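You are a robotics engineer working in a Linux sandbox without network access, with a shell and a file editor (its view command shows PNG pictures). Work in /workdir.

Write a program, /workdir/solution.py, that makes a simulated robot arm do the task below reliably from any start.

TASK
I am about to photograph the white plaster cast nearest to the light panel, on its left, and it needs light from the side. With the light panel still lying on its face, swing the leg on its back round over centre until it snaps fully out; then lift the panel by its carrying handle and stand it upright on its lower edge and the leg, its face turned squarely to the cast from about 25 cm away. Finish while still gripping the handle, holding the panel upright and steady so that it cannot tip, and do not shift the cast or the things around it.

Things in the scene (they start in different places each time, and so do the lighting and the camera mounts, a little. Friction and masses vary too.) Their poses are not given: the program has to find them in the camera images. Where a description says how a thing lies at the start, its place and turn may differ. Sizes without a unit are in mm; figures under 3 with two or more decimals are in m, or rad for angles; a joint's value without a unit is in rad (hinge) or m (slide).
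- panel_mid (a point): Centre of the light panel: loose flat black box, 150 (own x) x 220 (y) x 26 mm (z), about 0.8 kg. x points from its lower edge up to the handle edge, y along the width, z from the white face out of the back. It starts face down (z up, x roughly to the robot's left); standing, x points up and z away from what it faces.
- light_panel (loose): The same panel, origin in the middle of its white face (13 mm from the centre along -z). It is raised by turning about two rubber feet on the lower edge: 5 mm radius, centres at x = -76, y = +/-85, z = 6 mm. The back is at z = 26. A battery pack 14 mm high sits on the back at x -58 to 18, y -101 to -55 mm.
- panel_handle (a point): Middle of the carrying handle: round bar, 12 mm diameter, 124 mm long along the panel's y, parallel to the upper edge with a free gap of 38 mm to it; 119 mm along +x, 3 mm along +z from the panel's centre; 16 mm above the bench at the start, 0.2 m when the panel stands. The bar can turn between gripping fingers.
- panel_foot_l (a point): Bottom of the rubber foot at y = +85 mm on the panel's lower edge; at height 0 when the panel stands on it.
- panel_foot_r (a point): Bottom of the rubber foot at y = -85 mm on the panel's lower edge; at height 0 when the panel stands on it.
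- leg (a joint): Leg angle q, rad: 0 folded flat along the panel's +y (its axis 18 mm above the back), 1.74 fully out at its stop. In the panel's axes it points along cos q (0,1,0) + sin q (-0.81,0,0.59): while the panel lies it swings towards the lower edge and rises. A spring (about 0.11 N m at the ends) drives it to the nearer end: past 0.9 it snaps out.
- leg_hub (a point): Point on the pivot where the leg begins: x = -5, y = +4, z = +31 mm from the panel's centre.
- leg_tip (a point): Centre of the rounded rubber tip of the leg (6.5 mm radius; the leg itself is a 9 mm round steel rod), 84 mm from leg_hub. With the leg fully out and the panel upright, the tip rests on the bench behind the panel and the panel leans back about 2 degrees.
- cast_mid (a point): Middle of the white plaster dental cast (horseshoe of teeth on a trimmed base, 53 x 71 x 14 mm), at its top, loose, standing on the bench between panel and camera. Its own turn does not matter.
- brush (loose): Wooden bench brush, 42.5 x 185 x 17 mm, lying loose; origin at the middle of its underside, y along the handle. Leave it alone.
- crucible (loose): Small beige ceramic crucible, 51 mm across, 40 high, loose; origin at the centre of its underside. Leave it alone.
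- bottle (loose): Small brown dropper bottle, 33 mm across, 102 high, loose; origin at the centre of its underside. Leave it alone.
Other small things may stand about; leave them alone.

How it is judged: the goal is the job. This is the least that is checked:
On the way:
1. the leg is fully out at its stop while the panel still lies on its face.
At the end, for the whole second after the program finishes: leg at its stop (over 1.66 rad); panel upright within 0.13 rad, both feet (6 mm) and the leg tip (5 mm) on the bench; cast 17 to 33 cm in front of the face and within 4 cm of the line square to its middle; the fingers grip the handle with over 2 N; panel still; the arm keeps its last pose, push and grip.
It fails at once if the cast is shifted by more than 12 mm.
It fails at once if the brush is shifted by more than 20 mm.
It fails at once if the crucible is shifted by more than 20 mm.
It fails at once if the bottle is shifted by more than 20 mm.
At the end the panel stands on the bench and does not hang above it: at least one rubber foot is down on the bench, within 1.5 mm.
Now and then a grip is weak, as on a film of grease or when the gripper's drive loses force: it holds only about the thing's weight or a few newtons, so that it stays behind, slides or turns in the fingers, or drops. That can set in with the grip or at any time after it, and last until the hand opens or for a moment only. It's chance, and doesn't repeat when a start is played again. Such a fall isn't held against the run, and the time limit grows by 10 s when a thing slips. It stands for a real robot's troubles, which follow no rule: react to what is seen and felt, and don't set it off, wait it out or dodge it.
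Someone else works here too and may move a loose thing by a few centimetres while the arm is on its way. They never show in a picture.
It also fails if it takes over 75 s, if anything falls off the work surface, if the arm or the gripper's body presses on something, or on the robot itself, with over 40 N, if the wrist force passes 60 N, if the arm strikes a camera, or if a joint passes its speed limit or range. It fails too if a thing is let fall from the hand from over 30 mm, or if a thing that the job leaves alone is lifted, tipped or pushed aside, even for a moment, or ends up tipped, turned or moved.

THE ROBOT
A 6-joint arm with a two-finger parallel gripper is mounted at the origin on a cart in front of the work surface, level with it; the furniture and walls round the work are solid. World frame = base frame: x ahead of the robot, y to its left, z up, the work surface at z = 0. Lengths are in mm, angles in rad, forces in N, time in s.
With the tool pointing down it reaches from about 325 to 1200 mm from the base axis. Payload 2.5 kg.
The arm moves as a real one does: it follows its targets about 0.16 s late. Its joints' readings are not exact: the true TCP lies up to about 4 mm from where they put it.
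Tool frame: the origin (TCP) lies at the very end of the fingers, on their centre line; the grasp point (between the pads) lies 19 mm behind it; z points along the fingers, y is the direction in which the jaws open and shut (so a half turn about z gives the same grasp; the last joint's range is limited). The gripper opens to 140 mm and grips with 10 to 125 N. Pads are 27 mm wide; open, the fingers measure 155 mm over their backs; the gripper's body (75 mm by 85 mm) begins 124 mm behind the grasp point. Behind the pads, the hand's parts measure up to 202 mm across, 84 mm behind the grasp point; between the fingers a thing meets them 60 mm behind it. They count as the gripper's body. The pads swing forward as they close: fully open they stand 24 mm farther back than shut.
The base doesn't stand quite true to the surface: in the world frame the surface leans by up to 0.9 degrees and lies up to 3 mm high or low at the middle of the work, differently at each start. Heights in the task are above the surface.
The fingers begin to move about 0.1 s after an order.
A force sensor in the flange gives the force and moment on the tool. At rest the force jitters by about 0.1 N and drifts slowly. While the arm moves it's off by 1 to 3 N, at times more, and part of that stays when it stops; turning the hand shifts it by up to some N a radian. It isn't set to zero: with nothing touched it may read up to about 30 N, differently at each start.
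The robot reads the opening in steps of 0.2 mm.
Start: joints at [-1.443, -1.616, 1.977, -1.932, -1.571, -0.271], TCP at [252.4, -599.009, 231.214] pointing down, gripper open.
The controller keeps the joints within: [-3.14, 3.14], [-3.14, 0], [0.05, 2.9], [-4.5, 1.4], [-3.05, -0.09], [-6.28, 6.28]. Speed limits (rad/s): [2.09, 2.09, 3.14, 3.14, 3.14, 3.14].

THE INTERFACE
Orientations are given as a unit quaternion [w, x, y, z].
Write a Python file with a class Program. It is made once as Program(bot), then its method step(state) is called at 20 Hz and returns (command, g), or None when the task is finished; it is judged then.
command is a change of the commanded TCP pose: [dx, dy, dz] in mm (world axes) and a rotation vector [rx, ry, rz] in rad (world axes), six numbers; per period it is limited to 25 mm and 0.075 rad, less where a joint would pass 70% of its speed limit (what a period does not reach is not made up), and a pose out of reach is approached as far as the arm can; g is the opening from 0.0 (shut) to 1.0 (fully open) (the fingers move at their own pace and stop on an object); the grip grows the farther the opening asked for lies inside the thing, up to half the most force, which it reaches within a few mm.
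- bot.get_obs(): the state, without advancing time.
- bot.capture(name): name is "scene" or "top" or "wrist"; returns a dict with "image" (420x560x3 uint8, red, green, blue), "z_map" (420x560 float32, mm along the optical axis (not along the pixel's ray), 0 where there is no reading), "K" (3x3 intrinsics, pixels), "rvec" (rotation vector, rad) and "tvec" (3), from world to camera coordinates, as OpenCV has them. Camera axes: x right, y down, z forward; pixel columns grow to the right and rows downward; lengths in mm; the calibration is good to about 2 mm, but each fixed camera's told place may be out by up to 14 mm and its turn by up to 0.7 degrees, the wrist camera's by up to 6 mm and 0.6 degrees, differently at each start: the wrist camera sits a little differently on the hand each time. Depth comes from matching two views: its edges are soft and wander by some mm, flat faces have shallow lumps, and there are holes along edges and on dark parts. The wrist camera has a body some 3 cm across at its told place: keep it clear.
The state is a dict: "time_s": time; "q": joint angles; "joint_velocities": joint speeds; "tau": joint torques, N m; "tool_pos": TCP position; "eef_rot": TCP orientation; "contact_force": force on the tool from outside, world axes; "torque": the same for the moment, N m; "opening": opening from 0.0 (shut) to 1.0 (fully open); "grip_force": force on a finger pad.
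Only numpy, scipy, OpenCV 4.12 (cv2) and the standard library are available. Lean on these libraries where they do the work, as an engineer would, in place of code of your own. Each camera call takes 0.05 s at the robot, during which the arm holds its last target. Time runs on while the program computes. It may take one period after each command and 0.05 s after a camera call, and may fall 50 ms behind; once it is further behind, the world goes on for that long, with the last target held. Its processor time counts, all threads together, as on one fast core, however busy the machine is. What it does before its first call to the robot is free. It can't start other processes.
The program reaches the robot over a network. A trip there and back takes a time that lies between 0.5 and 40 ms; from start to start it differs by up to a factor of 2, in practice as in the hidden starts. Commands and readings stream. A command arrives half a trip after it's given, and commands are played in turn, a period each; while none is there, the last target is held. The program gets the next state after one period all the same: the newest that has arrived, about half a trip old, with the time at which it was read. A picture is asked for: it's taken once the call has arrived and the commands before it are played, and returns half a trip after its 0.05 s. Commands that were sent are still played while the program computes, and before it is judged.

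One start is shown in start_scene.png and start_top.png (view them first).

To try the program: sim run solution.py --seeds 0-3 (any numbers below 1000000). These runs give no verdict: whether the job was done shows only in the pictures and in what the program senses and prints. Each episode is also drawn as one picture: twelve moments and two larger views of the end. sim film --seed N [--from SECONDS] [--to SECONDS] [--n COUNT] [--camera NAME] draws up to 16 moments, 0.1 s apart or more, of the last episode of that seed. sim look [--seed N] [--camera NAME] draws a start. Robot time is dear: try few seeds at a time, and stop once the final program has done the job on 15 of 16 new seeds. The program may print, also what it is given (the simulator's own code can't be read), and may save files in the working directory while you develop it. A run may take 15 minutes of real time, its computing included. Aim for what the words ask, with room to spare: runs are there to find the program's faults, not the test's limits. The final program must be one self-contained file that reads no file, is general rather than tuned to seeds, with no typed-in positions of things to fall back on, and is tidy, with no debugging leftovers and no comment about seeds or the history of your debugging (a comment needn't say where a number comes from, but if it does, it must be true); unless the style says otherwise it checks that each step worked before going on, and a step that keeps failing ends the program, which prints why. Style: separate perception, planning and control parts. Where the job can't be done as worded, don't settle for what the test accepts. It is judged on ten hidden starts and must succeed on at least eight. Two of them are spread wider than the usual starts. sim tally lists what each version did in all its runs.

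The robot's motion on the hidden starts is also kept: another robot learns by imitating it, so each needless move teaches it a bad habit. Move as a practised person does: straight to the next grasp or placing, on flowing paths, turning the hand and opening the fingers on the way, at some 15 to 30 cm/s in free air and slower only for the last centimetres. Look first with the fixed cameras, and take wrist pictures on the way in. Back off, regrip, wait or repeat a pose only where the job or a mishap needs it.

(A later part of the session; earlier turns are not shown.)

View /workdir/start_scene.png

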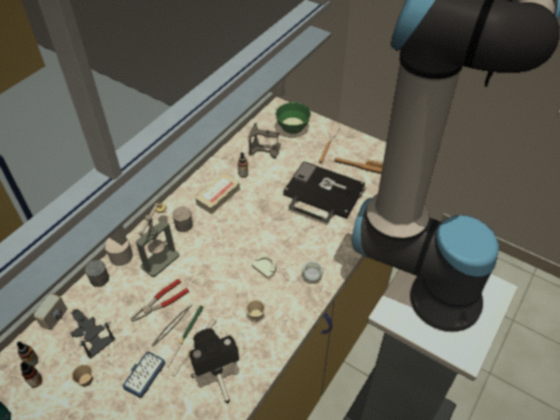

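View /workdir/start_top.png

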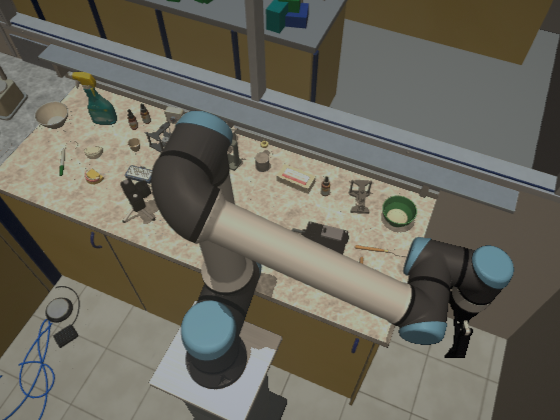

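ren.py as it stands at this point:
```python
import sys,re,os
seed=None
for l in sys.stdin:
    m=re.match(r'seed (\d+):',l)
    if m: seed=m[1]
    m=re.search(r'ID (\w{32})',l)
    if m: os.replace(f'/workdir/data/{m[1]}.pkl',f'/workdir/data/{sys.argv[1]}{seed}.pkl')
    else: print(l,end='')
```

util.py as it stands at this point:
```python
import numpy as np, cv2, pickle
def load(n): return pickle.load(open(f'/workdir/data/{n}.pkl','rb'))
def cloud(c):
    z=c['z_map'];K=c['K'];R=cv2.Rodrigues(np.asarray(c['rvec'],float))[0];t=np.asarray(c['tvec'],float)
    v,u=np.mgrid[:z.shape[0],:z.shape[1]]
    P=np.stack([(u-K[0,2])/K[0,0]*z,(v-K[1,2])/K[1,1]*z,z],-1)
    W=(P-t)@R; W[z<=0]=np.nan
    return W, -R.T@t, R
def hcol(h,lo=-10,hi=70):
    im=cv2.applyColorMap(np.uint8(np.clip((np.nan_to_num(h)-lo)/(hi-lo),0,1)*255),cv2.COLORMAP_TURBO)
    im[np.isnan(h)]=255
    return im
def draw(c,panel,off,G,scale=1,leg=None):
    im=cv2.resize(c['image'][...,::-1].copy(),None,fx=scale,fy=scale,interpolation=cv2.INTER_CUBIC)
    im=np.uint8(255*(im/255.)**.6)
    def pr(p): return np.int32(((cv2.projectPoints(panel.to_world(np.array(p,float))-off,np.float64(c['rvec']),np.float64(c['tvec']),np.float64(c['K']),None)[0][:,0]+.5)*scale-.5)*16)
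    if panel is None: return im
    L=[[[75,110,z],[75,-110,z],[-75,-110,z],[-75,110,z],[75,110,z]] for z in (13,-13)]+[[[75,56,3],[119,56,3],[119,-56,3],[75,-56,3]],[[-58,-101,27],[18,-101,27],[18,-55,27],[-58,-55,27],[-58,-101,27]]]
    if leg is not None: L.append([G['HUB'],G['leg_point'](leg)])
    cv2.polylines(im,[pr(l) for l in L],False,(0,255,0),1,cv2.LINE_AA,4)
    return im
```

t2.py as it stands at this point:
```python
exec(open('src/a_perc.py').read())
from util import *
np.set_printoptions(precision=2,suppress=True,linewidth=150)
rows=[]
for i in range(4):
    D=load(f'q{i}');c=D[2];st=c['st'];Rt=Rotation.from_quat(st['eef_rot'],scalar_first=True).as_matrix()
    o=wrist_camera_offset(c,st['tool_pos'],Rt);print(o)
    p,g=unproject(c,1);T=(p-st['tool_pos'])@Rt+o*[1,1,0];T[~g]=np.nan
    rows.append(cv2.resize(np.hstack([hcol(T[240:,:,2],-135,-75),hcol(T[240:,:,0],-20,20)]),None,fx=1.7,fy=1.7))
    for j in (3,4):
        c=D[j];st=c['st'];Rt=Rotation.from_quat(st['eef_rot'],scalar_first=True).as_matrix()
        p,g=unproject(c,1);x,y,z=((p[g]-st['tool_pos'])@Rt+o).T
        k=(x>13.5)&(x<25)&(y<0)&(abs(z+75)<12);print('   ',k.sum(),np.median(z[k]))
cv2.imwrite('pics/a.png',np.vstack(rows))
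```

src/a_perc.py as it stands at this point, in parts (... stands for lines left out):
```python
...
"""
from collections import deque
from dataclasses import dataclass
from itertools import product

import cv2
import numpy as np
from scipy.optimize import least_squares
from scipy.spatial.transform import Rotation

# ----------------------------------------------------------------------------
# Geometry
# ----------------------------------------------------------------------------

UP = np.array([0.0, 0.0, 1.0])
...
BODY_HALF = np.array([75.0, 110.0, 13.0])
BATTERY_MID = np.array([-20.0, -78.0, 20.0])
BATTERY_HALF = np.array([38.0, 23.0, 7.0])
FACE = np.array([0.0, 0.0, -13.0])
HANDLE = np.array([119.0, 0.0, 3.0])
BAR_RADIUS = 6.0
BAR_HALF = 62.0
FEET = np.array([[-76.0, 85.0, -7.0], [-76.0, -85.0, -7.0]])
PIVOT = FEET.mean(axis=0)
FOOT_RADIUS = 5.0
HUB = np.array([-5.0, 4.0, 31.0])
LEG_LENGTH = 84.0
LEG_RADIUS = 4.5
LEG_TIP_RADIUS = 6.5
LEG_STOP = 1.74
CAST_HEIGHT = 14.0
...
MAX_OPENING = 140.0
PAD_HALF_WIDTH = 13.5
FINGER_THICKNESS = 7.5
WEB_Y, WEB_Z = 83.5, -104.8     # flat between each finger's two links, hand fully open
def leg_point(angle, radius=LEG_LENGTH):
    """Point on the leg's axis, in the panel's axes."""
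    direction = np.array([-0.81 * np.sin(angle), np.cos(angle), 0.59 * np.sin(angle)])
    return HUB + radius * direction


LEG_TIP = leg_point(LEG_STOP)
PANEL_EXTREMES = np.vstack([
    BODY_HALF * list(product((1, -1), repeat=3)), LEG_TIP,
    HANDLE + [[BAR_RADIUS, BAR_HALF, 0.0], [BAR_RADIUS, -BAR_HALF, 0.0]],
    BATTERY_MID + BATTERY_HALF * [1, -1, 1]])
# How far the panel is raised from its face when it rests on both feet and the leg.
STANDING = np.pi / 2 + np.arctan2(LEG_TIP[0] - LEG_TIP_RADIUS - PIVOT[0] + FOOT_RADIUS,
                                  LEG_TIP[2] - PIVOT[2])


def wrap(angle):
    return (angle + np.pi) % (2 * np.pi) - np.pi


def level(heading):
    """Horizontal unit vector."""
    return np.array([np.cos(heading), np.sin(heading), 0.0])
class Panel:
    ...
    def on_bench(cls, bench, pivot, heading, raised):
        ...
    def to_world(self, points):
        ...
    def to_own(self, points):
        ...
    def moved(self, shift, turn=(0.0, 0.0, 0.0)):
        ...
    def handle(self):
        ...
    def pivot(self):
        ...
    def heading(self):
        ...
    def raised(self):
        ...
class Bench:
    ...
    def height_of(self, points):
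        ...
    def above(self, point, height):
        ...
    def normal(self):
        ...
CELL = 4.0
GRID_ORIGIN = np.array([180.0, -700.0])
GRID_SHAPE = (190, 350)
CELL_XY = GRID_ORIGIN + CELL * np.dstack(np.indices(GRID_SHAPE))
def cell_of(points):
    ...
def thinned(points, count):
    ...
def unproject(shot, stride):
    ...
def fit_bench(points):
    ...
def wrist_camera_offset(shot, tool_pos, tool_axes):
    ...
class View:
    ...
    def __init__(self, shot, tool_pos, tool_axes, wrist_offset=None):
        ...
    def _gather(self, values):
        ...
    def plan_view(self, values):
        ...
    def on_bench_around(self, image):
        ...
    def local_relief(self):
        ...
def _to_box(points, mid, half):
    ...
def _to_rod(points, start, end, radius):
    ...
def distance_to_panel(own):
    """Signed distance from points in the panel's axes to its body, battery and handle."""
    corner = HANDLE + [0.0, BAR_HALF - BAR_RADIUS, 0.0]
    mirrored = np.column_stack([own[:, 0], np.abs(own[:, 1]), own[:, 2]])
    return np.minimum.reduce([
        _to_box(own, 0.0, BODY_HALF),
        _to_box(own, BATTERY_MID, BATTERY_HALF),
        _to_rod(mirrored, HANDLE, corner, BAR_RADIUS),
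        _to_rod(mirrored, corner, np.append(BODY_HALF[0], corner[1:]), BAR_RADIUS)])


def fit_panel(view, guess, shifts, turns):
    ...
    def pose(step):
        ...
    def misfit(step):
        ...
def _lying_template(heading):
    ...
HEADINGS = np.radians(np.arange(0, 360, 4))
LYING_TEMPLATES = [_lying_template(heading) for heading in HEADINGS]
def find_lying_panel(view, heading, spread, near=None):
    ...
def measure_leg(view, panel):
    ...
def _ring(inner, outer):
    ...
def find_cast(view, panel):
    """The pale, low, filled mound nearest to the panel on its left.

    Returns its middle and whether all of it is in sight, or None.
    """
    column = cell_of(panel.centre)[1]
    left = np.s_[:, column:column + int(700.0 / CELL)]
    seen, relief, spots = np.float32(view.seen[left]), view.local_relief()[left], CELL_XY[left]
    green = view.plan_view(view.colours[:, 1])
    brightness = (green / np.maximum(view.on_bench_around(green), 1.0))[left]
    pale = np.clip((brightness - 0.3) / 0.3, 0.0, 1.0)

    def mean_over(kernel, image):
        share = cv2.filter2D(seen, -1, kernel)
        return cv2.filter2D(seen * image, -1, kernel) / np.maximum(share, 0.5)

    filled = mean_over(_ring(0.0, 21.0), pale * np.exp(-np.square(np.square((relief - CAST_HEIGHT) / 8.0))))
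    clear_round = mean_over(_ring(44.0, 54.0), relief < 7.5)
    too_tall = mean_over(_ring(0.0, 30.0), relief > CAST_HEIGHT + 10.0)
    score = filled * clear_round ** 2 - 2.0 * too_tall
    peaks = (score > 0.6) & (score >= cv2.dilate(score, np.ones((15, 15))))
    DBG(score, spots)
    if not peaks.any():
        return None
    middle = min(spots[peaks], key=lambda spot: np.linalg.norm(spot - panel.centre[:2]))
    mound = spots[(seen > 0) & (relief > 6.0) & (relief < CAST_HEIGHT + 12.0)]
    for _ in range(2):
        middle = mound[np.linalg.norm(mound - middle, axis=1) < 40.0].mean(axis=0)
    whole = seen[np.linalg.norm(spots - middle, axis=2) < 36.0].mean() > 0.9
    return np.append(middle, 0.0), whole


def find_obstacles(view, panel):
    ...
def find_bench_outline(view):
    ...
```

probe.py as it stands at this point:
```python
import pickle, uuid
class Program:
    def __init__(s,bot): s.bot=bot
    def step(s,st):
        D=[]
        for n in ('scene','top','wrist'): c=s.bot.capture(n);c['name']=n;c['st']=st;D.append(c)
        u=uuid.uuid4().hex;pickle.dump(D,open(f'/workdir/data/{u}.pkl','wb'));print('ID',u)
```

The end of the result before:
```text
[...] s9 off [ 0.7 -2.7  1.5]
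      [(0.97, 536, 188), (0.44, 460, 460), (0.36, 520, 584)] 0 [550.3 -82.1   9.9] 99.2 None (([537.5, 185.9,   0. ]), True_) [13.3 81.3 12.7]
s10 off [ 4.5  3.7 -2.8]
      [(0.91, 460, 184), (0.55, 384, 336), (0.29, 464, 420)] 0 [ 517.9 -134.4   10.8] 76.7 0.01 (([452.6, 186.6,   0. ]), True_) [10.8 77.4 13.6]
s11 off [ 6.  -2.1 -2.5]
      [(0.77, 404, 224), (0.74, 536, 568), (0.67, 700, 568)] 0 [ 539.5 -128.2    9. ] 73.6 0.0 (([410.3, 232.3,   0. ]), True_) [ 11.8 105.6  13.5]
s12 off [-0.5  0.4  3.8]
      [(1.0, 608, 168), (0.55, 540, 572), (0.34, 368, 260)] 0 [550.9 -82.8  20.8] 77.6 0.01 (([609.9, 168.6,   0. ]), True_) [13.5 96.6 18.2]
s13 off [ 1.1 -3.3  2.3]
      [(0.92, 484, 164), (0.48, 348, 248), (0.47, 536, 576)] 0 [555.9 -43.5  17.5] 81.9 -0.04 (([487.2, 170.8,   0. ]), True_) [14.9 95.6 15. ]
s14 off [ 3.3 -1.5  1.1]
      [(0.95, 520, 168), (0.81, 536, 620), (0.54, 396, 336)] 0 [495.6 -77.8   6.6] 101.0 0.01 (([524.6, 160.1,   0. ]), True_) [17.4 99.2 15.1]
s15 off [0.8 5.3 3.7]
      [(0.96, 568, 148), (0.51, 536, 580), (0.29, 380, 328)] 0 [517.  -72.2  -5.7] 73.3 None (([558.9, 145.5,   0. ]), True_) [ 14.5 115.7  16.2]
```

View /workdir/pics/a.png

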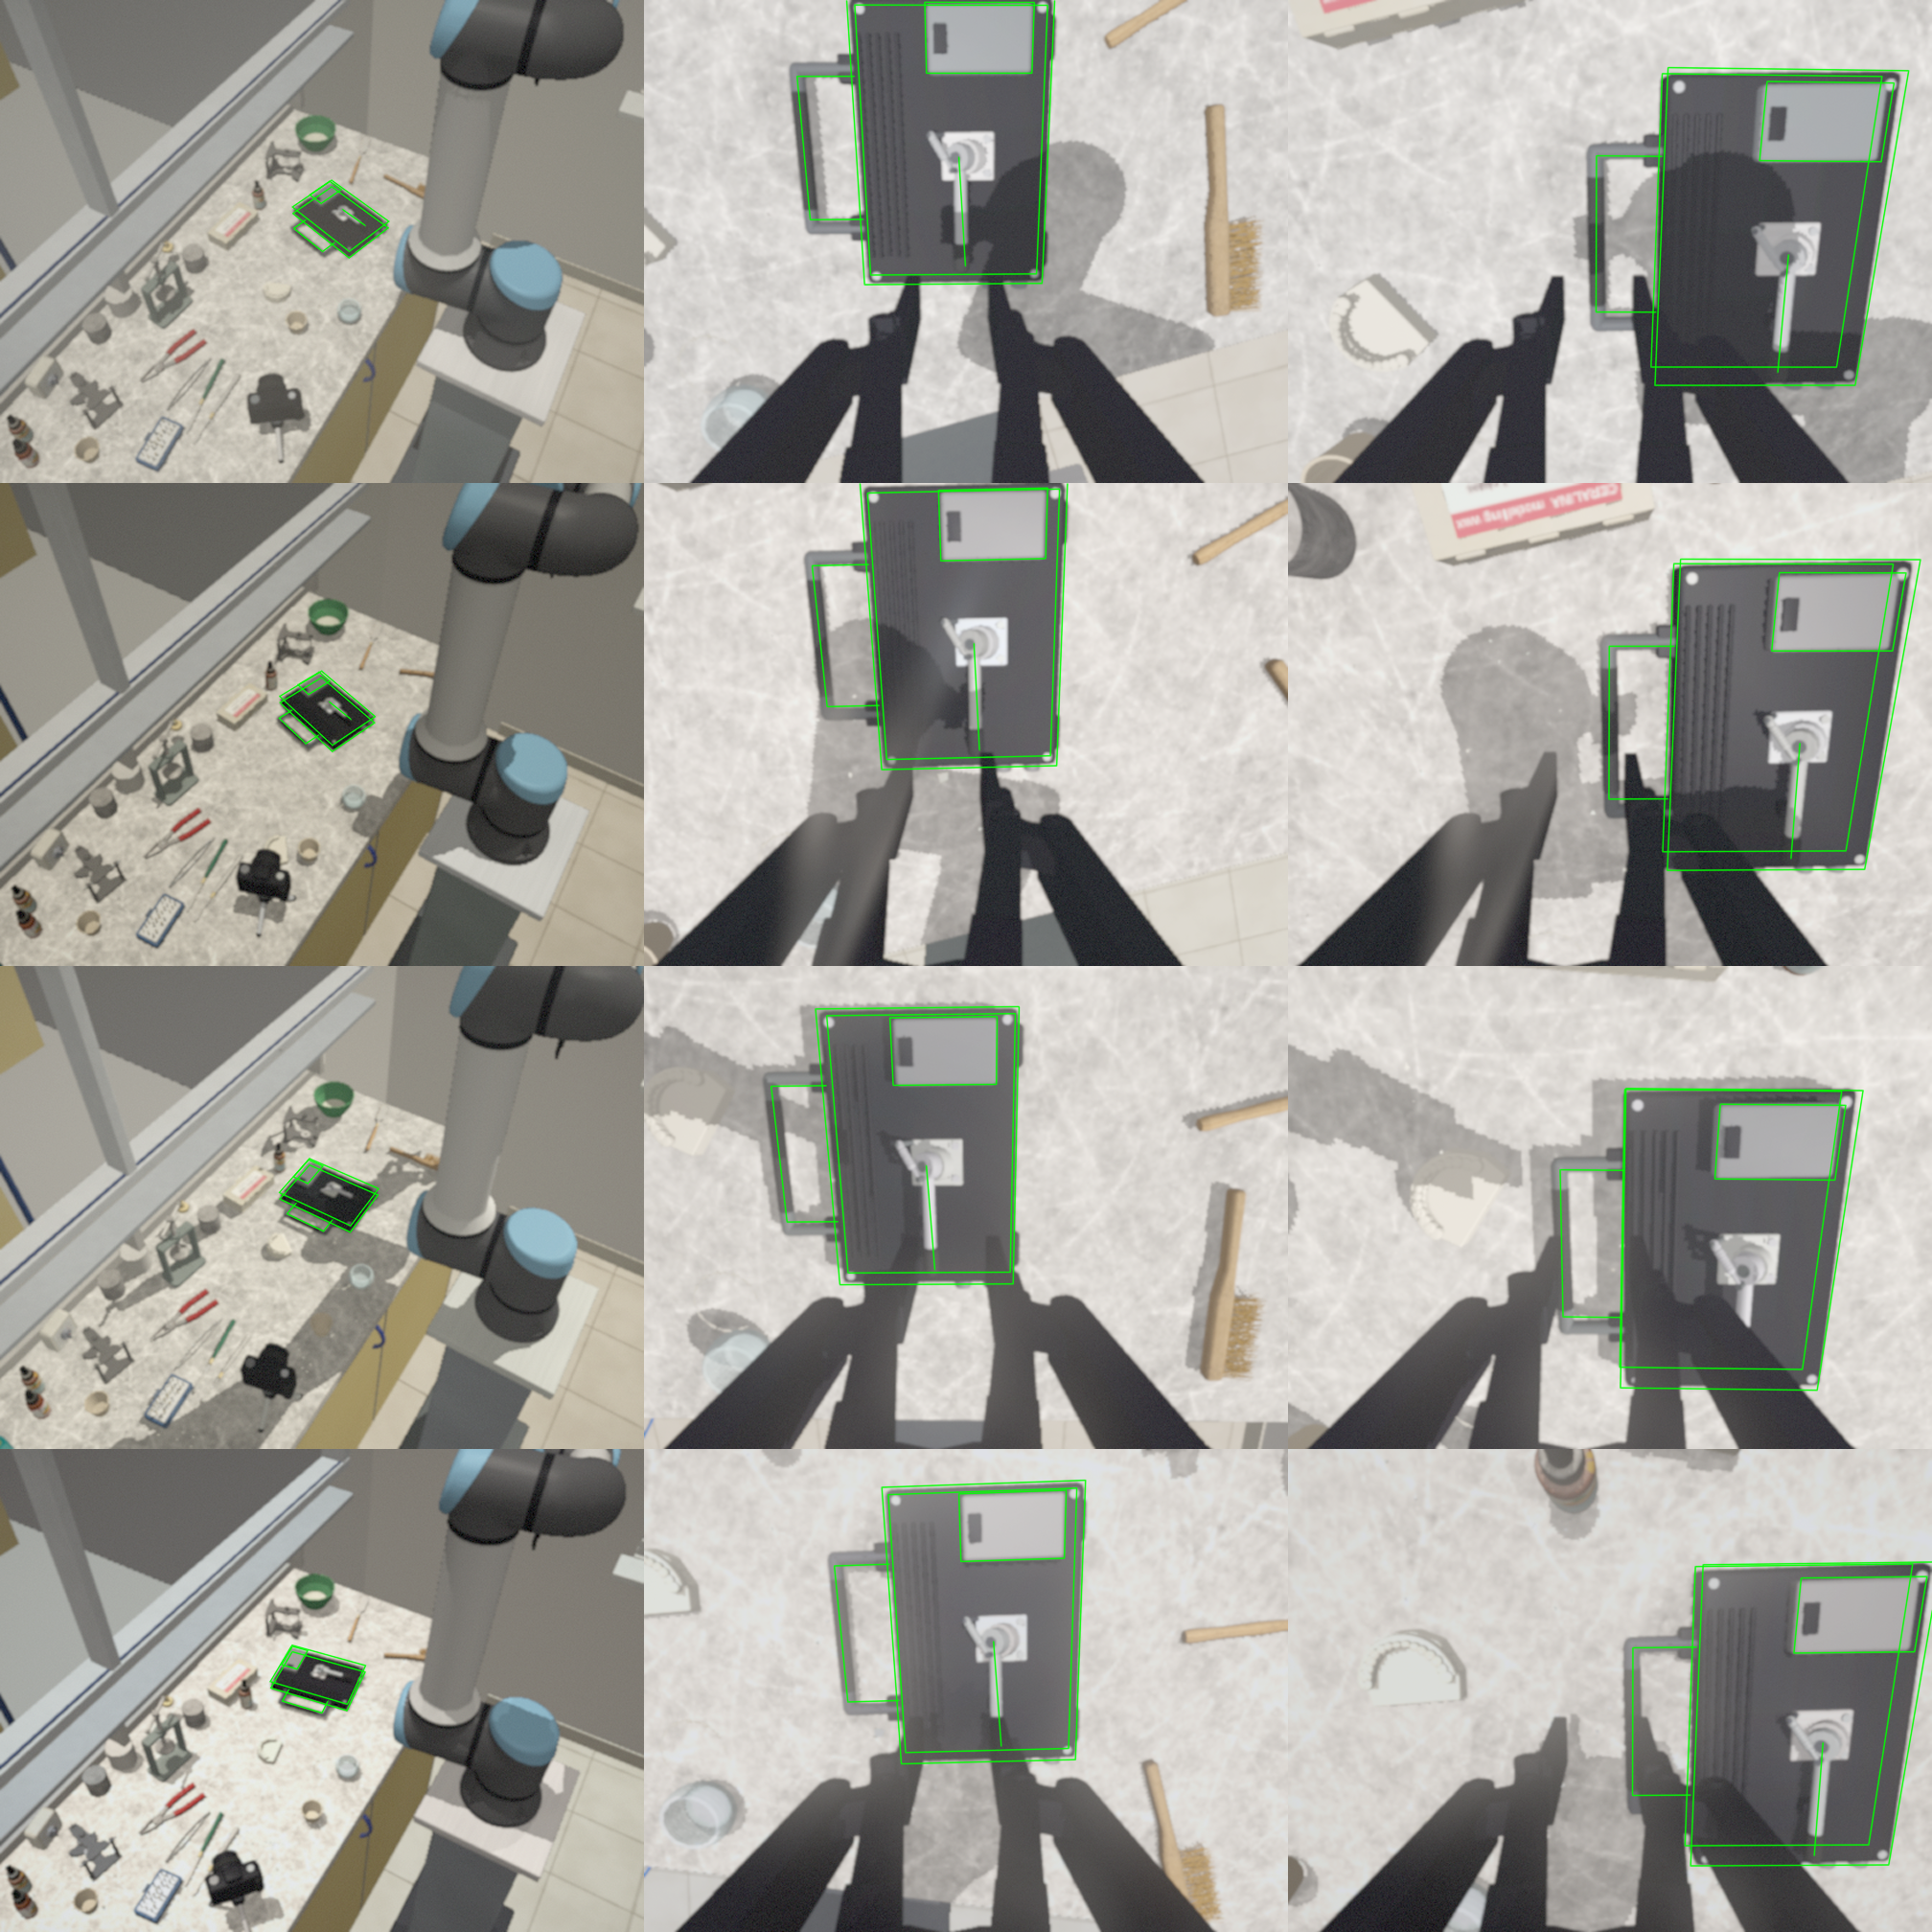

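```bash
cd /workdir; python3 - <<'E'
s=open('src/a_perc.py').read()
s=s.replace("BAR_HALF - BAR_RADIUS, 0.0]","BAR_HALF, 0.0]").replace("    DBG(score, spots)\n","").replace("- 2.0 * too_tall","- 3.0 * too_tall").replace("(score > 0.6)","(score > 0.65)")
open('src/a_perc.py','w').write(s)
E
cat > src/b_plan.py <<'E'


def find_standing_panel(view, heading):
    """The panel resting on its feet and leg, facing within a quarter turn of `heading`."""
    top = view.points[np.abs(view.heights - HANDLE_STANDS_AT) < 12.0].astype(float)
    near = cv2.dilate(np.uint8(view.plan_view(view.heights > HANDLE_STANDS_AT - 12.0) > 0), np.ones((11, 11)))
    labels = cv2.connectedComponents(near)[1][cell_of(top)]
    for label in np.unique(labels):
        bar = top[labels == label, :2]
        if len(bar) < 20:
            continue
        along = np.linalg.svd(bar - bar.mean(axis=0), full_matrices=False)[2][0]
        ends = np.percentile((bar - bar.mean(axis=0)) @ along, [1, 99])
        if not 60.0 < np.ptp(ends) < 160.0:
            continue
        facing = heading + wrap(2 * (np.arctan2(-along[0], along[1]) - heading)) / 2
        guess = Panel.on_bench(view.bench, bar.mean(axis=0), facing, STANDING)
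        guess = guess.moved(np.append(bar.mean(axis=0) + ends.mean() * along - guess.handle[:2], 0.0))
        panel = fit_panel(view, guess, np.eye(3)[:2], [view.bench.normal])
        if panel is not None:
            return panel
    return None


# ----------------------------------------------------------------------------
# Planning. A hand pose is (x, y, z, heading): the fingers point down and the
# jaws open along the heading.
# ----------------------------------------------------------------------------

LIGHT_DISTANCE = 250.0
GRASP_DEPTH = 12.5          # of the lying handle behind the fingertips
CARRY_HEIGHT = 10.0
MIN_REACH = 360.0

# What the standing panel covers: (ahead, to the left) from between its feet.
FOOTPRINT = np.array([(ahead, left) for ahead in (6, -20) for left in np.linspace(-113, 113, 11)]
                     + [(-34, -101), (-34, -55), (-50, 0), (-72, -6), (-93, -10)], float)


def hand_pose(position, heading):
    return np.append(position, heading)


def lifted(pose, height):
    return pose + [0.0, 0.0, height, 0.0]


def curve(*poses):
    """Bezier curve with these control poses."""
    return BPoly(np.array(poses)[:, None], [0.0, 1.0])(np.linspace(0.0, 1.0, 25))


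def sweep_path(panel):
    """The shut fingers push the leg from beside its folded place to well past centre."""
    beside = [LEG_RADIUS + FINGER_THICKNESS, PAD_HALF_WIDTH, -10.0]
    own = [leg_point(angle, 55.0) + beside for angle in np.linspace(0.0, 1.25, 12)]
    own.insert(0, own[0] + [13.0, 0.0, 0.0])
    return np.array([hand_pose(point, panel.heading) for point in panel.to_world(np.array(own))])


def grasp_pose(panel):
    depth = GRASP_DEPTH if panel.raised < 0.5 else 22.0
    return hand_pose(panel.handle - depth * UP, panel.heading)


def raise_path(panel, bench, slide):
    """The handle's arc about the feet, which are drawn forward by `slide` early on.

    Returns the hand's path and the panel as it then stands.
    """
    poses = []
    for raised in np.linspace(0.0, STANDING, 25):
        ahead = slide * min(raised / 0.9, 1.0) - FOOT_RADIUS * raised
        stage = Panel.on_bench(bench, panel.pivot + ahead * level(panel.heading), panel.heading, raised)
        depth = GRASP_DEPTH + 2.0 * (raised / STANDING) ** 2
        poses.append(hand_pose(stage.handle - depth * UP, panel.heading))
    return np.array(poses), stage


class FreeSpace:
    """Distances in plan view to the things on the bench and to its edge."""

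    def __init__(self, outline, obstacles):
        free = outline.copy()
        free[cell_of(obstacles)] = 0
        self._distance = CELL * (cv2.distanceTransform(free, cv2.DIST_L2, 5) - 0.5)

    def at(self, points):
        return self._distance[cell_of(points)]

    def round_panel(self, pivots, headings):
        """Least clearance of the upright panel, for arrays of places and headings."""
        ahead = np.stack([np.cos(headings), np.sin(headings)], axis=-1)[..., None, :]
        left = ahead[..., ::-1] * [-1.0, 1.0]
        covered = pivots[..., None, :2] + FOOTPRINT[:, :1] * ahead + FOOTPRINT[:, 1:] * left
        return self.at(covered).min(axis=-1)


def slide_needed(space, panel):
    """How far the feet must come forward for the leg to land clear of things behind."""
    slides = np.arange(0.0, 81.0, 5.0)
    pivots = panel.pivot + np.outer(slides - FOOT_RADIUS * STANDING, level(panel.heading))
    room = space.round_panel(pivots, np.full(len(slides), panel.heading))
    return slides[np.argmax(np.minimum(room, 12.0))]


def carry_route(space, panel, cast):
    """The shortest clear way to a place facing the cast, as rows (x, y, heading) of the pivot."""
    start = panel.pivot[:2]
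    bearing = np.arctan2(*(cast[:2] - start)[::-1])
    turn, extra, bulge = np.array(list(product(
        np.radians(np.arange(-60, 61, 3)), (0.0, -20.0, 20.0, -40.0, 40.0), (0.0, -50.0, 50.0)))).T
    heading = panel.heading + wrap(bearing + turn - panel.heading)
    ahead = np.column_stack([np.cos(heading), np.sin(heading)])
    goal = cast[:2] - (LIGHT_DISTANCE + extra + FACE_AHEAD)[:, None] * ahead
    share = np.linspace(0.0, 1.0, 11)[:, None]
    sideways = bulge[:, None] * level(panel.heading + np.pi / 2)[:2]
    pivots = start + share[..., None] * (goal - start) + (2 * share * (1 - share))[..., None] * sideways
    headings = panel.heading + share * (heading - panel.heading)
    room = space.round_panel(pivots[1:], headings[1:])
    beam = space.at(cast[:2] - np.linspace(70.0, 200.0, 8)[:, None, None] * ahead).min(axis=0)
    cost = (np.hypot(np.linalg.norm(goal - start, axis=1), 120.0 * (heading - panel.heading))
            + 6.0 * np.abs(extra) + 0.4 * np.abs(bulge) + 2.0 * np.maximum(20.0 - beam, 0.0)
            + 0.05 * (np.maximum(35.0 - room, 0.0) ** 2).sum(axis=0)
            + 0.3 * np.maximum(35.0 - room[-1], 0.0) ** 2)
    cost[(room.min(axis=0) < 6.0) | (np.linalg.norm(pivots, axis=2).min(axis=0) < MIN_REACH)] = np.inf
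    best = np.argmin(cost)
    return np.column_stack([pivots[:, best], headings[:, best]]) if np.isfinite(cost[best]) else None


def aim_error(panel, cast):
    """Where the cast lies from the middle of the face: (ahead, to the left)."""
    offset = cast - panel.to_world(FACE)
    return offset @ level(panel.heading), offset @ level(panel.heading + np.pi / 2)
E
python3 - <<'E'
s=open('/workdir/src/a_perc.py').read()
s=s.replace("from scipy.optimize","from scipy.interpolate import BPoly\nfrom scipy.optimize")
s=s.replace("""LEG_TIP[2] - PIVOT[2])
""","""LEG_TIP[2] - PIVOT[2])
# When it stands: the handle's height, and how far the face's middle is ahead of the feet.
HANDLE_STANDS_AT = HANDLE[0] - PIVOT[0] + FOOT_RADIUS
FACE_AHEAD = (FACE - PIVOT) @ [np.cos(STANDING), 0.0, -np.sin(STANDING)]
""")
open('/workdir/src/a_perc.py','w').write(s)
E
cat > src/c_ctrl.py <<'E'


# ----------------------------------------------------------------------------
# Control
# ----------------------------------------------------------------------------

PERIOD = 0.05
TURN_SPEED = 0.9


class Arm:
    """Leads the hand along paths. Its moves are generators that yield one command a period.

    The commanded pose is a moving average of a lead pose, so successive paths
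    blend into each other.
    """

    def __init__(self, state):
        self.sense(state)
        self.lead = self.pose
        self.opening = MAX_OPENING
        self.watch = None           # called after every period; may raise to break off a move
        self._sent = self.lead
        self._recent = deque([self.lead] * 5, maxlen=5)

    def sense(self, state):
        self.axes = Rotation.from_quat(np.roll(state["eef_rot"], -1)).as_matrix()
        self.position = np.array(state["tool_pos"], float)
        self.pose = hand_pose(self.position, np.arctan2(self.axes[0, 0], -self.axes[1, 0]))
        self.gap = state["opening"] * MAX_OPENING
        self.grip_force = state["grip_force"]
        self.upward_force = state["contact_force"][2]

    def hold(self, periods=1):
        for _ in range(periods):
            self._recent.append(self.lead)
            target = np.mean(self._recent, axis=0)
            change, self._sent = target - self._sent, target
            yield np.insert(change, 3, [0.0, 0.0]), self.opening / MAX_OPENING
            if self.watch:
                self.watch()

    def follow(self, path, *speeds):
        """Lead through the poses, at speeds spread evenly over the way."""
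        path = np.vstack([self.lead, path])
        path[:, 3] = np.unwrap(path[:, 3])
        steps = np.diff(path, axis=0)
        lengths = np.linalg.norm(steps[:, :3], axis=1) + 1e-6
        share = (np.cumsum(lengths) - lengths / 2) / lengths.sum()
        speed = np.interp(share, np.linspace(0.0, 1.0, len(speeds)), speeds)
        times = np.append(0.0, np.cumsum(np.maximum(lengths / speed, np.abs(steps[:, 3]) / TURN_SPEED)))
        for time in np.linspace(0.0, times[-1], max(round(times[-1] / PERIOD), 1) + 1)[1:]:
            self.lead = np.array([np.interp(time, times, column) for column in path.T])
            yield from self.hold()

    def arrive(self, within):
        """Let the lagging arm come this close to the lead pose."""
        for _ in range(12):
            if np.linalg.norm((self.pose - self.lead) * [1.0, 1.0, 1.0, 200.0]) < within:
                return
            yield from self.hold()

    def halt(self):
        """Give up the path and stay where the hand is."""
        self.lead = self.pose
        self._recent.extend([self.lead] * 4)
E
cat > src/d_job.py <<'E'


class Mishap(Exception): pass
LIGHT_GRIP=10.5
FIRM_GRIP=6.0
class Program:
    def __init__(self, bot):
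        self.bot=bot; self.arm=None; self.job=self.run()
    def step(self,state):
        if self.arm is None: self.arm=Arm(state)
        self.arm.sense(state)
        return next(self.job,None)
    def look(self,name):
        return View(self.bot.capture(name),self.arm.position,self.arm.axes,self.offset if name=='wrist' else None)
    def run(self):
        arm=self.arm
        self.offset=wrist_camera_offset(self.bot.capture('wrist'),arm.position,arm.axes)
        v=self.look('scene');panel=find_lying_panel(v,np.pi/2,1.3);outline=find_bench_outline(v)
        arm.opening=0
        s=sweep_path(panel)[0]
        yield from arm.follow(curve(arm.lead,lifted(s,140),lifted(s,30))[:20],290)
        v=self.look('wrist');panel=find_lying_panel(v,panel.heading,.3,panel.centre);obs=[find_obstacles(v,panel)]
        sw=sweep_path(panel)
        yield from arm.follow(curve(arm.lead,lifted(sw[0],45),lifted(sw[0],30),sw[0]),250,180,70)
        yield from arm.follow(sw,90,130)
        arm.opening=36
        g=grasp_pose(panel)
        c=curve(arm.lead,lifted(arm.lead,25)+np.append(30*level(panel.heading),0),lifted(g,110),lifted(g,45))
        yield from arm.follow(c[:19],220)
        v=self.look('wrist');panel=find_lying_panel(v,panel.heading,.3,panel.centre);obs.append(find_obstacles(v,panel))
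        print('leg',measure_leg(v,panel));bench=v.bench
        g=grasp_pose(panel)
        yield from arm.follow(curve(arm.lead,lifted(g,55),lifted(g,40),g),200,130,50)
        yield from arm.arrive(1.5)
        if TOUCH:
            arm.opening=20
            yield from arm.hold(10);f0=arm.upward_force
            for i in range(60):
                arm.lead=lifted(arm.lead,-.15);yield from arm.hold()
                if arm.upward_force>f0+3: break
            print('touch at',bench.height_of(arm.position),bench.height_of(arm.lead[:3]))
            yield from arm.follow([g],30)
        arm.opening=LIGHT_GRIP
        yield from arm.hold(6)
        v=self.look('scene');ps=find_lying_panel(v,panel.heading,.1,panel.centre);sh=panel.centre-ps.centre
        cast=find_cast(v,ps)[0]+sh;obs.append(find_obstacles(v,ps)+sh[:2]);space=FreeSpace(outline,np.vstack(obs))
        yield from arm.hold(2)
        path,stand=raise_path(panel,bench,slide_needed(space,panel))
        yield from arm.follow(path,120,200,200,200,90)
        yield from arm.arrive(2)
        def held(tag):
            v=self.look('wrist');gs=Panel.on_bench(v.bench,arm.position,arm.pose[3],STANDING);gs=gs.moved(arm.position+14*UP-gs.handle)
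            p=fit_panel(v,gs,np.eye(3),np.eye(3));c=find_cast(v,p)
            print(tag,'in hand',((p.handle-arm.position)@arm.axes).round(1),np.degrees([p.raised,p.heading-arm.pose[3]]).round(1),(v.bench.height_of(p.to_world(np.vstack([FEET,LEG_TIP])))-[5,5,6.5]).round(1),measure_leg(v,p),c and (aim_error(p,c[0]),c[1]))
            return p
        held('raised')
        arm.opening=FIRM_GRIP
        route=carry_route(space,stand,cast)
        poses=np.array([hand_pose(Panel.on_bench(bench,r,r[2],STANDING).handle-14.5*UP,r[2]) for r in route])
        yield from arm.follow(lifted(poses[:1],10),60)
        yield from arm.follow(lifted(poses,10),100,180,180,100)
        yield from arm.arrive(3)
        held('carried');f0=arm.upward_force
        yield from arm.follow([lifted(poses[-1],4)],40)
        for i in range(40):
            arm.lead=lifted(arm.lead,-.3);yield from arm.hold()
            if arm.upward_force>f0+5: break
        yield from arm.hold(10)
        held('down');self.look('scene');self.look('top')
E
cat > src/z_dev.py <<'E'


import pickle as _pk, uuid as _uu, time as _tm
_P=Program
TOUCH=True
class _Bot:
    def __init__(s,b,f): s.b=b;s.f=f
    def get_obs(s): return s.b.get_obs()
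    def capture(s,n):
        c=s.b.capture(n);_pk.dump(('cap',dict(c,name=n,st=s.b.get_obs())),s.f);s.f.flush();return c
class Program:
    def __init__(s,bot):
        u=_uu.uuid4().hex;print('ID',u);s.f=open(f'/workdir/data/{u}.pkl','wb');s.p=_P(_Bot(bot,s.f))
    def step(s,st):
        t=_tm.process_time();r=s.p.step(st)
        _pk.dump(('st',dict(st,cmd=r,sent=s.p.arm._sent,cpu=_tm.process_time()-t)),s.f);s.f.flush();return r
E
cat > go.sh <<'E'
cd /workdir; cat src/[a-d]_*.py > solution.py; cat solution.py src/z_dev.py > dev.py; sim run dev.py --seeds $1 | python3 ren.py r
E
cat >> util.py <<'E'
def run(s):
    f=open(f'/workdir/data/r{s}.pkl','rb');C=[];S=[]
    while True:
        try:k,d=pickle.load(f)
        except EOFError:return C,S
        (C if k=='cap' else S).append(d)
E
cat > tr.py <<'E'
import sys
from util import *
np.set_printoptions(precision=1,suppress=True,linewidth=170,floatmode='fixed')
C,S=run(sys.argv[1]);a,b=map(float,sys.argv[2:4]);k=int(sys.argv[4]) if len(sys.argv)>4 else 1
print([(c['name'],round(c['st']['time_s'],2)) for c in C])
for i,s in list(enumerate(S))[1::k]:
    if a<=s['time_s']<=b: print(f"{s['time_s']:.2f}",s['tool_pos'],f"v{np.linalg.norm(s['tool_pos']-S[i-1]['tool_pos'])/max(s['time_s']-S[i-1]['time_s'],.01):.0f} sz{s['sent'][2]:.1f} F",s['contact_force'],f"gap{s['opening']*140:.1f} g{s['grip_force']:.1f} ask{s['cmd'][1]*140 if s['cmd'] else 0:.1f}",f"cpu{s['cpu']*1e3:.0f}" if s['cpu']>.01 else '')
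E
bash go.sh 0-1; python3 tr.py 0 0 20 2
```

```text
seed 0: ran (14.18 s, 0.05 s of it while the program computed)
  peaks (forces smoothed over 0.04 s; joint_speed as a share of its limit): {'wrist_N': 20.55, 'joint_speed': 0.28}
  printed:
    leg 1.7493672572935945
    touch at -0.8900677369785912 -1.748955115529756
    raised in hand [  1.3  -0.3 -14.9] [90.  -0.6] [ 0.6 -0.1  3.9] 1.7650847951804218 None
    carried in hand [  0.8  -0.5 -14.6] [90.1  0.2] [ 9.6  7.6 12. ] 1.7781297267462879 ((np.float64(258.6007821198235), np.float64(2.7680770042381195)), np.False_)
    down in hand [  1.6  -0.3 -14.6] [90.3  0.4] [ 2.3 -0.2  4.1] 1.7599520354268072 ((np.float64(256.079360740807), np.float64(1.9379155900398086)), np.False_)
seed 1: stopped at 8.27 s: the program stopped with an error, or used up its computing time (8.27 s, 0.11 s of it while the program computed)
  peaks (forces smoothed over 0.04 s; joint_speed as a share of its limit): {'wrist_N': 13.28, 'joint_speed': 0.29}
  printed:
    Traceback (most recent call last):
      File "/workdir/dev.py", line 676, in step
        t=_tm.process_time();r=s.p.step(st)
                               ~~~~~~~~^^^^
      File "/workdir/dev.py", line 604, in step
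        return next(self.job,None)
      File "/workdir/dev.py", line 637, in run
        v=self.look('scene');ps=find_lying_panel(v,panel.heading,.1,panel.centre);sh=panel.centre-ps.centre
                                                                                                  ^^^^^^^^^
    AttributeError: 'NoneType' object has no attribute 'centre'
    leg 1.7705951729439948
    touch at -1.1162150144900114 -1.8992869671024266
seed 0 drawn, picture: /workdir/pics/film_22_0.png
seed 1 drawn, picture: /workdir/pics/film_22_1.png
2 run
[('wrist', 0.05), ('scene', 0.11), ('wrist', 2.06), ('wrist', 4.02), ('scene', 7.92), ('wrist', 10.27), ('wrist', 11.53), ('wrist', 12.78), ('scene', 12.83), ('top', 12.88)]
0.21 [ 252.4 -599.0  231.2] v0 sz230.2 F [ 2.5  4.5 -7.9] gap139.9 g0.0 ask0.0 
0.31 [ 253.2 -596.7  230.9] v38 sz227.7 F [ 1.7  3.1 -8.1] gap130.1 g0.0 ask0.0 
0.41 [ 256.6 -587.2  229.7] v125 sz224.2 F [ 1.0  2.6 -7.9] gap105.1 g0.0 ask0.0 
0.51 [ 263.4 -568.9  227.4] v219 sz220.4 F [ 1.1  4.0 -8.3] gap80.2 g0.0 ask0.0 
0.61 [ 272.1 -544.8  224.3] v266 sz216.5 F [ 0.9  4.5 -7.8] gap55.2 g0.0 ask0.0 
0.71 [ 281.5 -518.8  220.8] v283 sz212.3 F [ 0.1  4.2 -7.6] gap30.1 g0.0 ask0.0 
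0.81 [ 291.1 -492.0  216.9] v288 sz207.9 F [-0.1  4.2 -8.1] gap5.1 g0.0 ask0.0 
0.91 [ 300.7 -465.1  212.7] v289 sz203.2 F [ 0.1  4.1 -8.7] gap0.0 g0.0 ask0.0 
1.01 [ 310.4 -438.1  208.3] v290 sz198.2 F [ 0.3  4.9 -8.4] gap0.0 g0.0 ask0.0 
1.11 [ 320.0 -411.2  203.6] v290 sz192.8 F [-0.4  5.0 -8.4] gap0.0 g0.0 ask0.0 
1.21 [ 329.6 -384.3  198.5] v290 sz187.1 F [-0.4  5.2 -8.3] gap0.0 g0.0 ask0.0 
1.31 [ 339.2 -357.5  193.2] v290 sz180.9 F [-2.6  5.0 -8.3] gap0.0 g0.0 ask0.0 
1.41 [ 348.8 -330.7  187.4] v290 sz174.2 F [-1.8  5.2 -8.3] gap0.0 g0.0 ask0.0 
1.51 [ 358.3 -304.1  181.2] v290 sz166.8 F [-1.5  4.6 -8.3] gap0.0 g0.0 ask0.0 
1.61 [ 367.8 -277.6  174.4] v290 sz158.6 F [-2.5  5.0 -7.4] gap0.0 g0.0 ask0.0 
1.71 [ 377.2 -251.2  166.9] v290 sz149.3 F [-2.4  4.3 -8.0] gap0.0 g0.0 ask0.0 
1.81 [ 386.5 -225.1  158.6] v289 sz138.7 F [-3.6  4.3 -8.3] gap0.0 g0.0 ask0.0 
1.91 [ 395.8 -199.4  149.3] v289 sz126.2 F [-3.3  3.4 -7.7] gap0.0 g0.0 ask0.0 
2.01 [ 404.8 -174.1  138.5] v288 sz111.6 F [-3.8  3.2 -7.4] gap0.0 g0.0 ask0.0 cpu48
2.16 [ 415.6 -143.2  122.4] v208 sz96.6 F [-5.2  3.3 -7.8] gap0.0 g0.0 ask0.0 
2.26 [ 423.6 -125.8  110.8] v229 sz81.8 F [-4.7  3.6 -7.0] gap0.0 g0.0 ask0.0 
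2.36 [ 432.7 -109.9   97.0] v226 sz66.9 F [-5.3  4.1 -8.2] gap0.0 g0.0 ask0.0 
2.46 [440.7 -98.5  82.5] v193 sz53.9 F [-4.6  3.7 -8.3] gap0.0 g0.0 ask0.0 
2.56 [445.7 -91.8  68.2] v157 sz44.5 F [-4.7  3.4 -7.7] gap0.0 g0.0 ask0.0 
2.66 [447.9 -89.0  55.7] v120 sz40.1 F [-5.0  3.5 -8.4] gap0.0 g0.0 ask0.0 
2.76 [448.1 -89.5  46.8] v80 sz41.2 F [-4.6  4.0 -9.0] gap0.0 g0.0 ask0.0 
2.86 [447.0 -93.5  42.6] v58 sz45.4 F [-5.3  3.5 -8.4] gap0.0 g0.0 ask0.0 
2.96 [ 445.6 -100.2   42.8] v74 sz51.1 F [-5.3  3.5 -8.4] gap0.0 g0.1 ask0.0 
3.06 [ 445.0 -107.9   46.1] v89 sz56.6 F [-5.6  7.4 -6.2] gap-0.0 g1.8 ask0.0 
3.16 [ 445.7 -116.4   50.9] v99 sz61.7 F [-7.7  7.1 -7.0] gap-0.0 g1.9 ask0.0 
3.26 [ 448.5 -125.3   56.1] v109 sz65.9 F [-7.2  5.5 -7.6] gap-0.0 g1.1 ask0.0 
3.36 [ 453.4 -134.1   61.0] v115 sz71.8 F [-7.4  3.4 -7.6] gap-0.0 g0.8 ask36.0 
3.46 [ 460.4 -140.3   66.0] v102 sz79.3 F [-5.8  2.6 -8.0] gap10.0 g0.1 ask36.0 
3.56 [ 468.4 -139.6   72.2] v109 sz87.0 F [-5.4  0.4 -8.8] gap34.2 g0.0 ask36.0 
3.66 [ 477.2 -129.9   79.3] v164 sz92.1 F [-5.9  1.4 -8.6] gap36.0 g0.0 ask36.0 
3.76 [ 486.9 -114.5   85.9] v201 sz94.9 F [-5.2  2.0 -7.5] gap36.0 g0.0 ask36.0 
3.86 [497.3 -96.8  90.9] v214 sz94.8 F [-5.4  2.4 -7.8] gap36.0 g0.0 ask36.0 
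3.96 [508.3 -78.3  93.7] v218 sz90.3 F [-5.5  2.9 -7.7] gap36.0 g0.0 ask36.0 cpu59
4.12 [522.5 -53.9  93.1] v149 sz80.0 F [-5.1  1.7 -7.3] gap36.0 g0.0 ask36.0 
4.22 [530.4 -41.0  88.4] v163 sz65.9 F [-4.6  2.4 -6.6] gap36.0 g0.0 ask36.0 
4.32 [537.2 -29.7  78.8] v162 sz52.3 F [-5.1  3.6 -7.4] gap36.0 g0.0 ask36.0 
4.42 [541.5 -22.0  66.2] v151 sz40.4 F [-5.5  3.7 -7.7] gap36.0 g0.0 ask36.0 
4.52 [543.9 -17.6  53.4] v133 sz30.5 F [-5.2  3.1 -8.3] gap36.0 g0.0 ask36.0 
4.62 [545.0 -15.5  41.7] v114 sz22.3 F [-5.6  2.6 -8.1] gap36.0 g0.0 ask36.0 
4.72 [545.5 -14.5  31.8] v96 sz15.5 F [-5.4  2.7 -7.8] gap36.0 g0.0 ask36.0 
4.82 [545.7 -14.2  23.4] v80 sz11.3 F [-5.2  2.7 -8.3] gap36.0 g0.0 ask36.0 
4.92 [545.7 -14.0  16.9] v59 sz9.7 F [-5.0  3.0 -7.9] gap36.0 g0.0 ask36.0 
5.02 [545.7 -13.9  12.6] v37 sz9.7 F [-5.5  2.6 -8.2] gap36.0 g0.0 ask36.0 
5.12 [545.7 -13.9  10.6] v15 sz9.7 F [-5.6  2.7 -7.9] gap36.0 g0.0 ask20.0 
5.22 [545.7 -13.9  10.0] v5 sz9.7 F [-5.5  2.4 -7.4] gap36.0 g0.0 ask20.0 
5.32 [545.8 -13.9   9.7] v1 sz9.7 F [-5.6  2.5 -7.7] gap20.3 g0.0 ask20.0 
5.42 [545.8 -13.9   9.7] v0 sz9.7 F [-5.5  2.7 -7.8] gap20.0 g0.0 ask20.0 
5.52 [545.8 -13.9   9.7] v0 sz9.7 F [-5.6  2.5 -7.5] gap20.0 g0.0 ask20.0 
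5.62 [545.8 -14.0   9.7] v0 sz9.6 F [-5.5  2.7 -7.4] gap20.0 g0.0 ask20.0 
5.72 [545.8 -13.9   9.7] v0 sz9.5 F [-5.5  2.8 -7.8] gap20.0 g0.0 ask20.0 
5.82 [545.8 -14.0   9.6] v1 sz9.2 F [-5.3  2.8 -7.6] gap20.0 g0.0 ask20.0 
5.92 [545.8 -13.9   9.4] v2 sz8.9 F [-5.2  2.6 -7.6] gap20.0 g0.0 ask20.0 
6.02 [545.8 -13.9   9.2] v3 sz8.6 F [-5.5  2.9 -7.7] gap20.0 g0.0 ask20.0 
6.12 [545.8 -14.0   8.9] v3 sz8.3 F [-5.4  2.9 -7.9] gap20.0 g0.0 ask20.0 
6.22 [545.8 -13.9   8.6] v3 sz8.0 F [-5.3  2.6 -7.8] gap20.0 g0.0 ask20.0 
6.32 [545.8 -13.9   8.3] v3 sz7.7 F [-5.3  2.7 -7.9] gap20.0 g0.0 ask20.0 
6.42 [545.8 -13.9   8.0] v3 sz7.4 F [-5.3  2.9 -8.0] gap20.0 g0.0 ask20.0 
6.52 [545.8 -13.9   7.7] v3 sz7.1 F [-5.3  2.7 -7.8] gap20.0 g0.0 ask20.0 
6.62 [545.8 -13.9   7.4] v3 sz6.8 F [-5.3  3.1 -7.7] gap20.0 g0.0 ask20.0 
6.72 [545.8 -13.9   7.1] v3 sz6.5 F [-5.5  2.8 -7.7] gap20.0 g0.0 ask20.0 
6.82 [545.8 -13.9   6.8] v3 sz6.2 F [-5.3  3.0 -7.9] gap20.0 g0.0 ask20.0 
6.92 [545.8 -13.9   6.5] v3 sz5.9 F [-5.6  3.0 -7.8] gap20.0 g0.0 ask20.0 
7.02 [545.8 -13.9   6.2] v3 sz5.6 F [-5.6  3.0 -7.9] gap20.0 g0.0 ask20.0 
7.12 [545.8 -13.9   5.9] v3 sz5.3 F [-5.5  3.0 -7.7] gap20.0 g0.0 ask20.0 
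7.22 [545.8 -13.9   5.6] v3 sz5.0 F [-5.6  3.1 -7.8] gap20.0 g0.0 ask20.0 
7.32 [545.8 -13.9   5.3] v3 sz4.7 F [-6.3  3.3 -4.8] gap20.0 g1.6 ask20.0 
7.42 [545.9 -13.9   5.2] v1 sz5.3 F [-12.6   5.2   7.1] gap20.0 g7.6 ask20.0 
7.52 [545.9 -13.9   5.3] v1 sz7.0 F [-11.0   4.4   3.3] gap20.0 g5.6 ask20.0 
7.62 [545.7 -13.9   5.8] v7 sz8.9 F [-5.1  3.0 -8.1] gap20.0 g0.0 ask10.5 
7.72 [545.7 -14.0   7.1] v15 sz9.7 F [ -7.6  -5.5 -11.3] gap11.7 g4.0 ask10.5 
7.82 [545.5 -13.9   8.3] v12 sz9.7 F [ -5.3   1.9 -11.7] gap11.1 g13.5 ask10.5 
7.97 [545.5 -14.0   9.2] v4 sz9.7 F [ -5.6   1.1 -11.9] gap11.1 g13.5 ask10.5 
8.07 [545.5 -14.0   9.4] v1 sz13.4 F [ -5.5   1.3 -12.0] gap11.1 g13.4 ask10.5 
8.17 [545.3 -14.1  10.5] v17 sz22.6 F [ -5.9   1.1 -12.7] gap11.1 g13.4 ask10.5 
8.27 [545.1 -14.4  14.8] v55 sz36.4 F [ -6.2   0.6 -13.4] gap11.1 g13.4 ask10.5 
8.37 [544.8 -15.5  23.8] v102 sz51.4 F [ -6.6  -0.1 -13.5] gap11.1 g13.3 ask10.5 
8.47 [544.3 -17.6  36.3] v134 sz67.6 F [ -6.7   1.2 -13.0] gap11.1 g13.3 ask10.5 
8.57 [543.5 -21.0  50.8] v155 sz84.7 F [ -5.9   0.8 -13.5] gap11.1 g13.2 ask10.5 
8.67 [542.2 -26.1  66.8] v172 sz101.8 F [ -6.5   0.9 -13.7] gap10.9 g13.1 ask10.5 
8.77 [540.3 -33.1  83.5] v185 sz118.1 F [ -5.5   1.6 -13.1] gap10.9 g13.0 ask10.5 
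8.87 [537.8 -42.0 100.3] v193 sz133.1 F [ -6.7   1.7 -13.8] gap10.9 g12.9 ask10.5 
8.97 [534.8 -52.7 116.3] v196 sz146.5 F [ -6.8   1.4 -11.9] gap10.9 g12.9 ask10.5 
9.07 [531.3 -64.9 131.2] v196 sz158.2 F [-7.5  4.7 -9.9] gap10.9 g13.0 ask10.5 
9.17 [527.6 -78.5 144.8] v196 sz167.9 F [-6.4  9.0 -5.7] gap10.9 g13.4 ask10.5 
9.27 [523.5 -93.7 156.7] v198 sz175.8 F [-6.6 10.5 -2.9] gap10.9 g13.6 ask10.5 
9.37 [ 518.8 -110.0  166.7] v196 sz181.7 F [-9.2 13.2  2.0] gap10.9 g14.2 ask10.5 
9.47 [ 514.1 -127.2  174.9] v197 sz185.7 F [-10.5  13.3   7.1] gap10.9 g14.7 ask10.5 
9.57 [ 509.4 -144.6  181.2] v189 sz187.9 F [-10.5  11.5   9.1] gap10.9 g15.0 ask10.5 
9.67 [ 504.7 -161.2  185.6] v173 sz188.9 F [-10.8   9.1  10.2] gap10.9 g15.2 ask10.5 
9.77 [ 500.4 -176.3  188.2] v154 sz188.9 F [-12.4   8.4  10.4] gap10.9 g15.4 ask10.5 
9.87 [ 496.6 -189.7  189.4] v135 sz188.5 F [-12.3   6.9  10.5] gap10.9 g15.6 ask10.5 
9.97 [ 493.3 -201.3  189.8] v114 sz188.2 F [-13.3   5.4  10.4] gap10.9 g15.7 ask10.5 
10.07 [ 490.7 -209.9  189.6] v81 sz188.1 F [-12.2   4.6   9.6] gap10.9 g15.6 ask10.5 
10.17 [ 489.2 -214.9  189.4] v42 sz188.1 F [-12.6   4.2   9.2] gap10.9 g15.6 ask10.5 
10.32 [ 488.5 -217.2  189.2] v12 sz190.1 F [-11.7   3.3   7.8] gap10.9 g15.5 ask6.0 
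10.42 [ 488.3 -217.5  189.6] v7 sz194.1 F [-7.8  2.9 -2.6] gap8.3 g59.8 ask6.0 
10.52 [ 487.7 -216.4  190.5] v20 sz197.6 F [ -5.5   2.6 -17.4] gap8.3 g59.2 ask6.0 
10.62 [ 487.8 -214.0  193.3] v44 sz198.4 F [ -5.5   1.4 -16.3] gap8.3 g59.2 ask6.0 
10.72 [ 488.9 -207.6  196.0] v81 sz198.6 F [ -5.7   0.7 -14.9] gap8.3 g59.3 ask6.0 
10.82 [ 490.5 -196.3  197.2] v126 sz198.9 F [ -6.0   0.6 -16.2] gap8.3 g59.3 ask6.0 
10.92 [ 492.6 -181.4  197.7] v157 sz199.2 F [ -5.2   1.4 -16.6] gap8.3 g59.3 ask6.0 
11.02 [ 495.0 -164.7  198.1] v171 sz199.4 F [ -5.6   1.5 -16.1] gap8.3 g59.3 ask6.0 
11.12 [ 497.3 -147.9  198.4] v167 sz199.6 F [ -6.7   1.5 -16.6] gap8.3 g59.3 ask6.0 
11.22 [ 499.3 -132.8  198.6] v145 sz199.7 F [ -7.0   3.1 -17.5] gap8.3 g59.2 ask6.0 
11.32 [ 500.8 -121.7  198.8] v101 sz199.7 F [ -6.4   2.3 -16.4] gap8.3 g59.2 ask6.0 
11.42 [ 501.6 -115.4  198.9] v51 sz199.7 F [ -6.3   1.8 -16.8] gap8.3 g59.3 ask6.0 
11.57 [ 502.0 -112.3  198.9] v14 sz198.5 F [ -6.4   1.7 -16.3] gap8.3 g59.3 ask6.0 
11.68 [ 502.1 -111.9  198.6] v6 sz196.1 F [ -6.5   1.1 -16.0] gap8.3 g59.3 ask6.0 
11.78 [ 502.1 -111.8  197.3] v16 sz193.8 F [ -6.2   1.5 -15.8] gap8.3 g59.3 ask6.0 
11.88 [ 502.1 -111.7  195.3] v21 sz192.8 F [ -6.4   1.4 -16.4] gap8.3 g59.2 ask6.0 
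11.97 [ 502.0 -111.7  193.4] v16 sz192.2 F [ -6.1   1.3 -16.5] gap8.3 g59.2 ask6.0 
12.07 [ 502.0 -111.7  192.3] v10 sz191.6 F [ -6.3   1.9 -16.3] gap8.3 g59.2 ask6.0 
12.18 [ 502.1 -111.7  191.6] v7 sz191.0 F [ -6.3   1.5 -16.2] gap8.3 g59.3 ask6.0 
12.28 [ 502.2 -111.9  191.2] v4 sz190.6 F [-11.3   2.2  -5.4] gap8.3 g60.3 ask6.0 
12.38 [ 502.4 -112.1  191.2] v3 sz190.4 F [-14.6   2.6   1.7] gap8.3 g61.0 ask6.0 
12.47 [ 502.6 -112.3  191.1] v2 sz190.4 F [-16.5   2.5   6.4] gap8.3 g61.4 ask6.0 
12.57 [ 502.6 -112.4  191.1] v1 sz190.4 F [-17.0   2.4   7.9] gap8.3 g61.6 ask6.0 
12.68 [ 502.7 -112.4  191.1] v0 sz190.4 F [-17.2   2.5   8.1] gap8.3 g61.6 ask6.0
```

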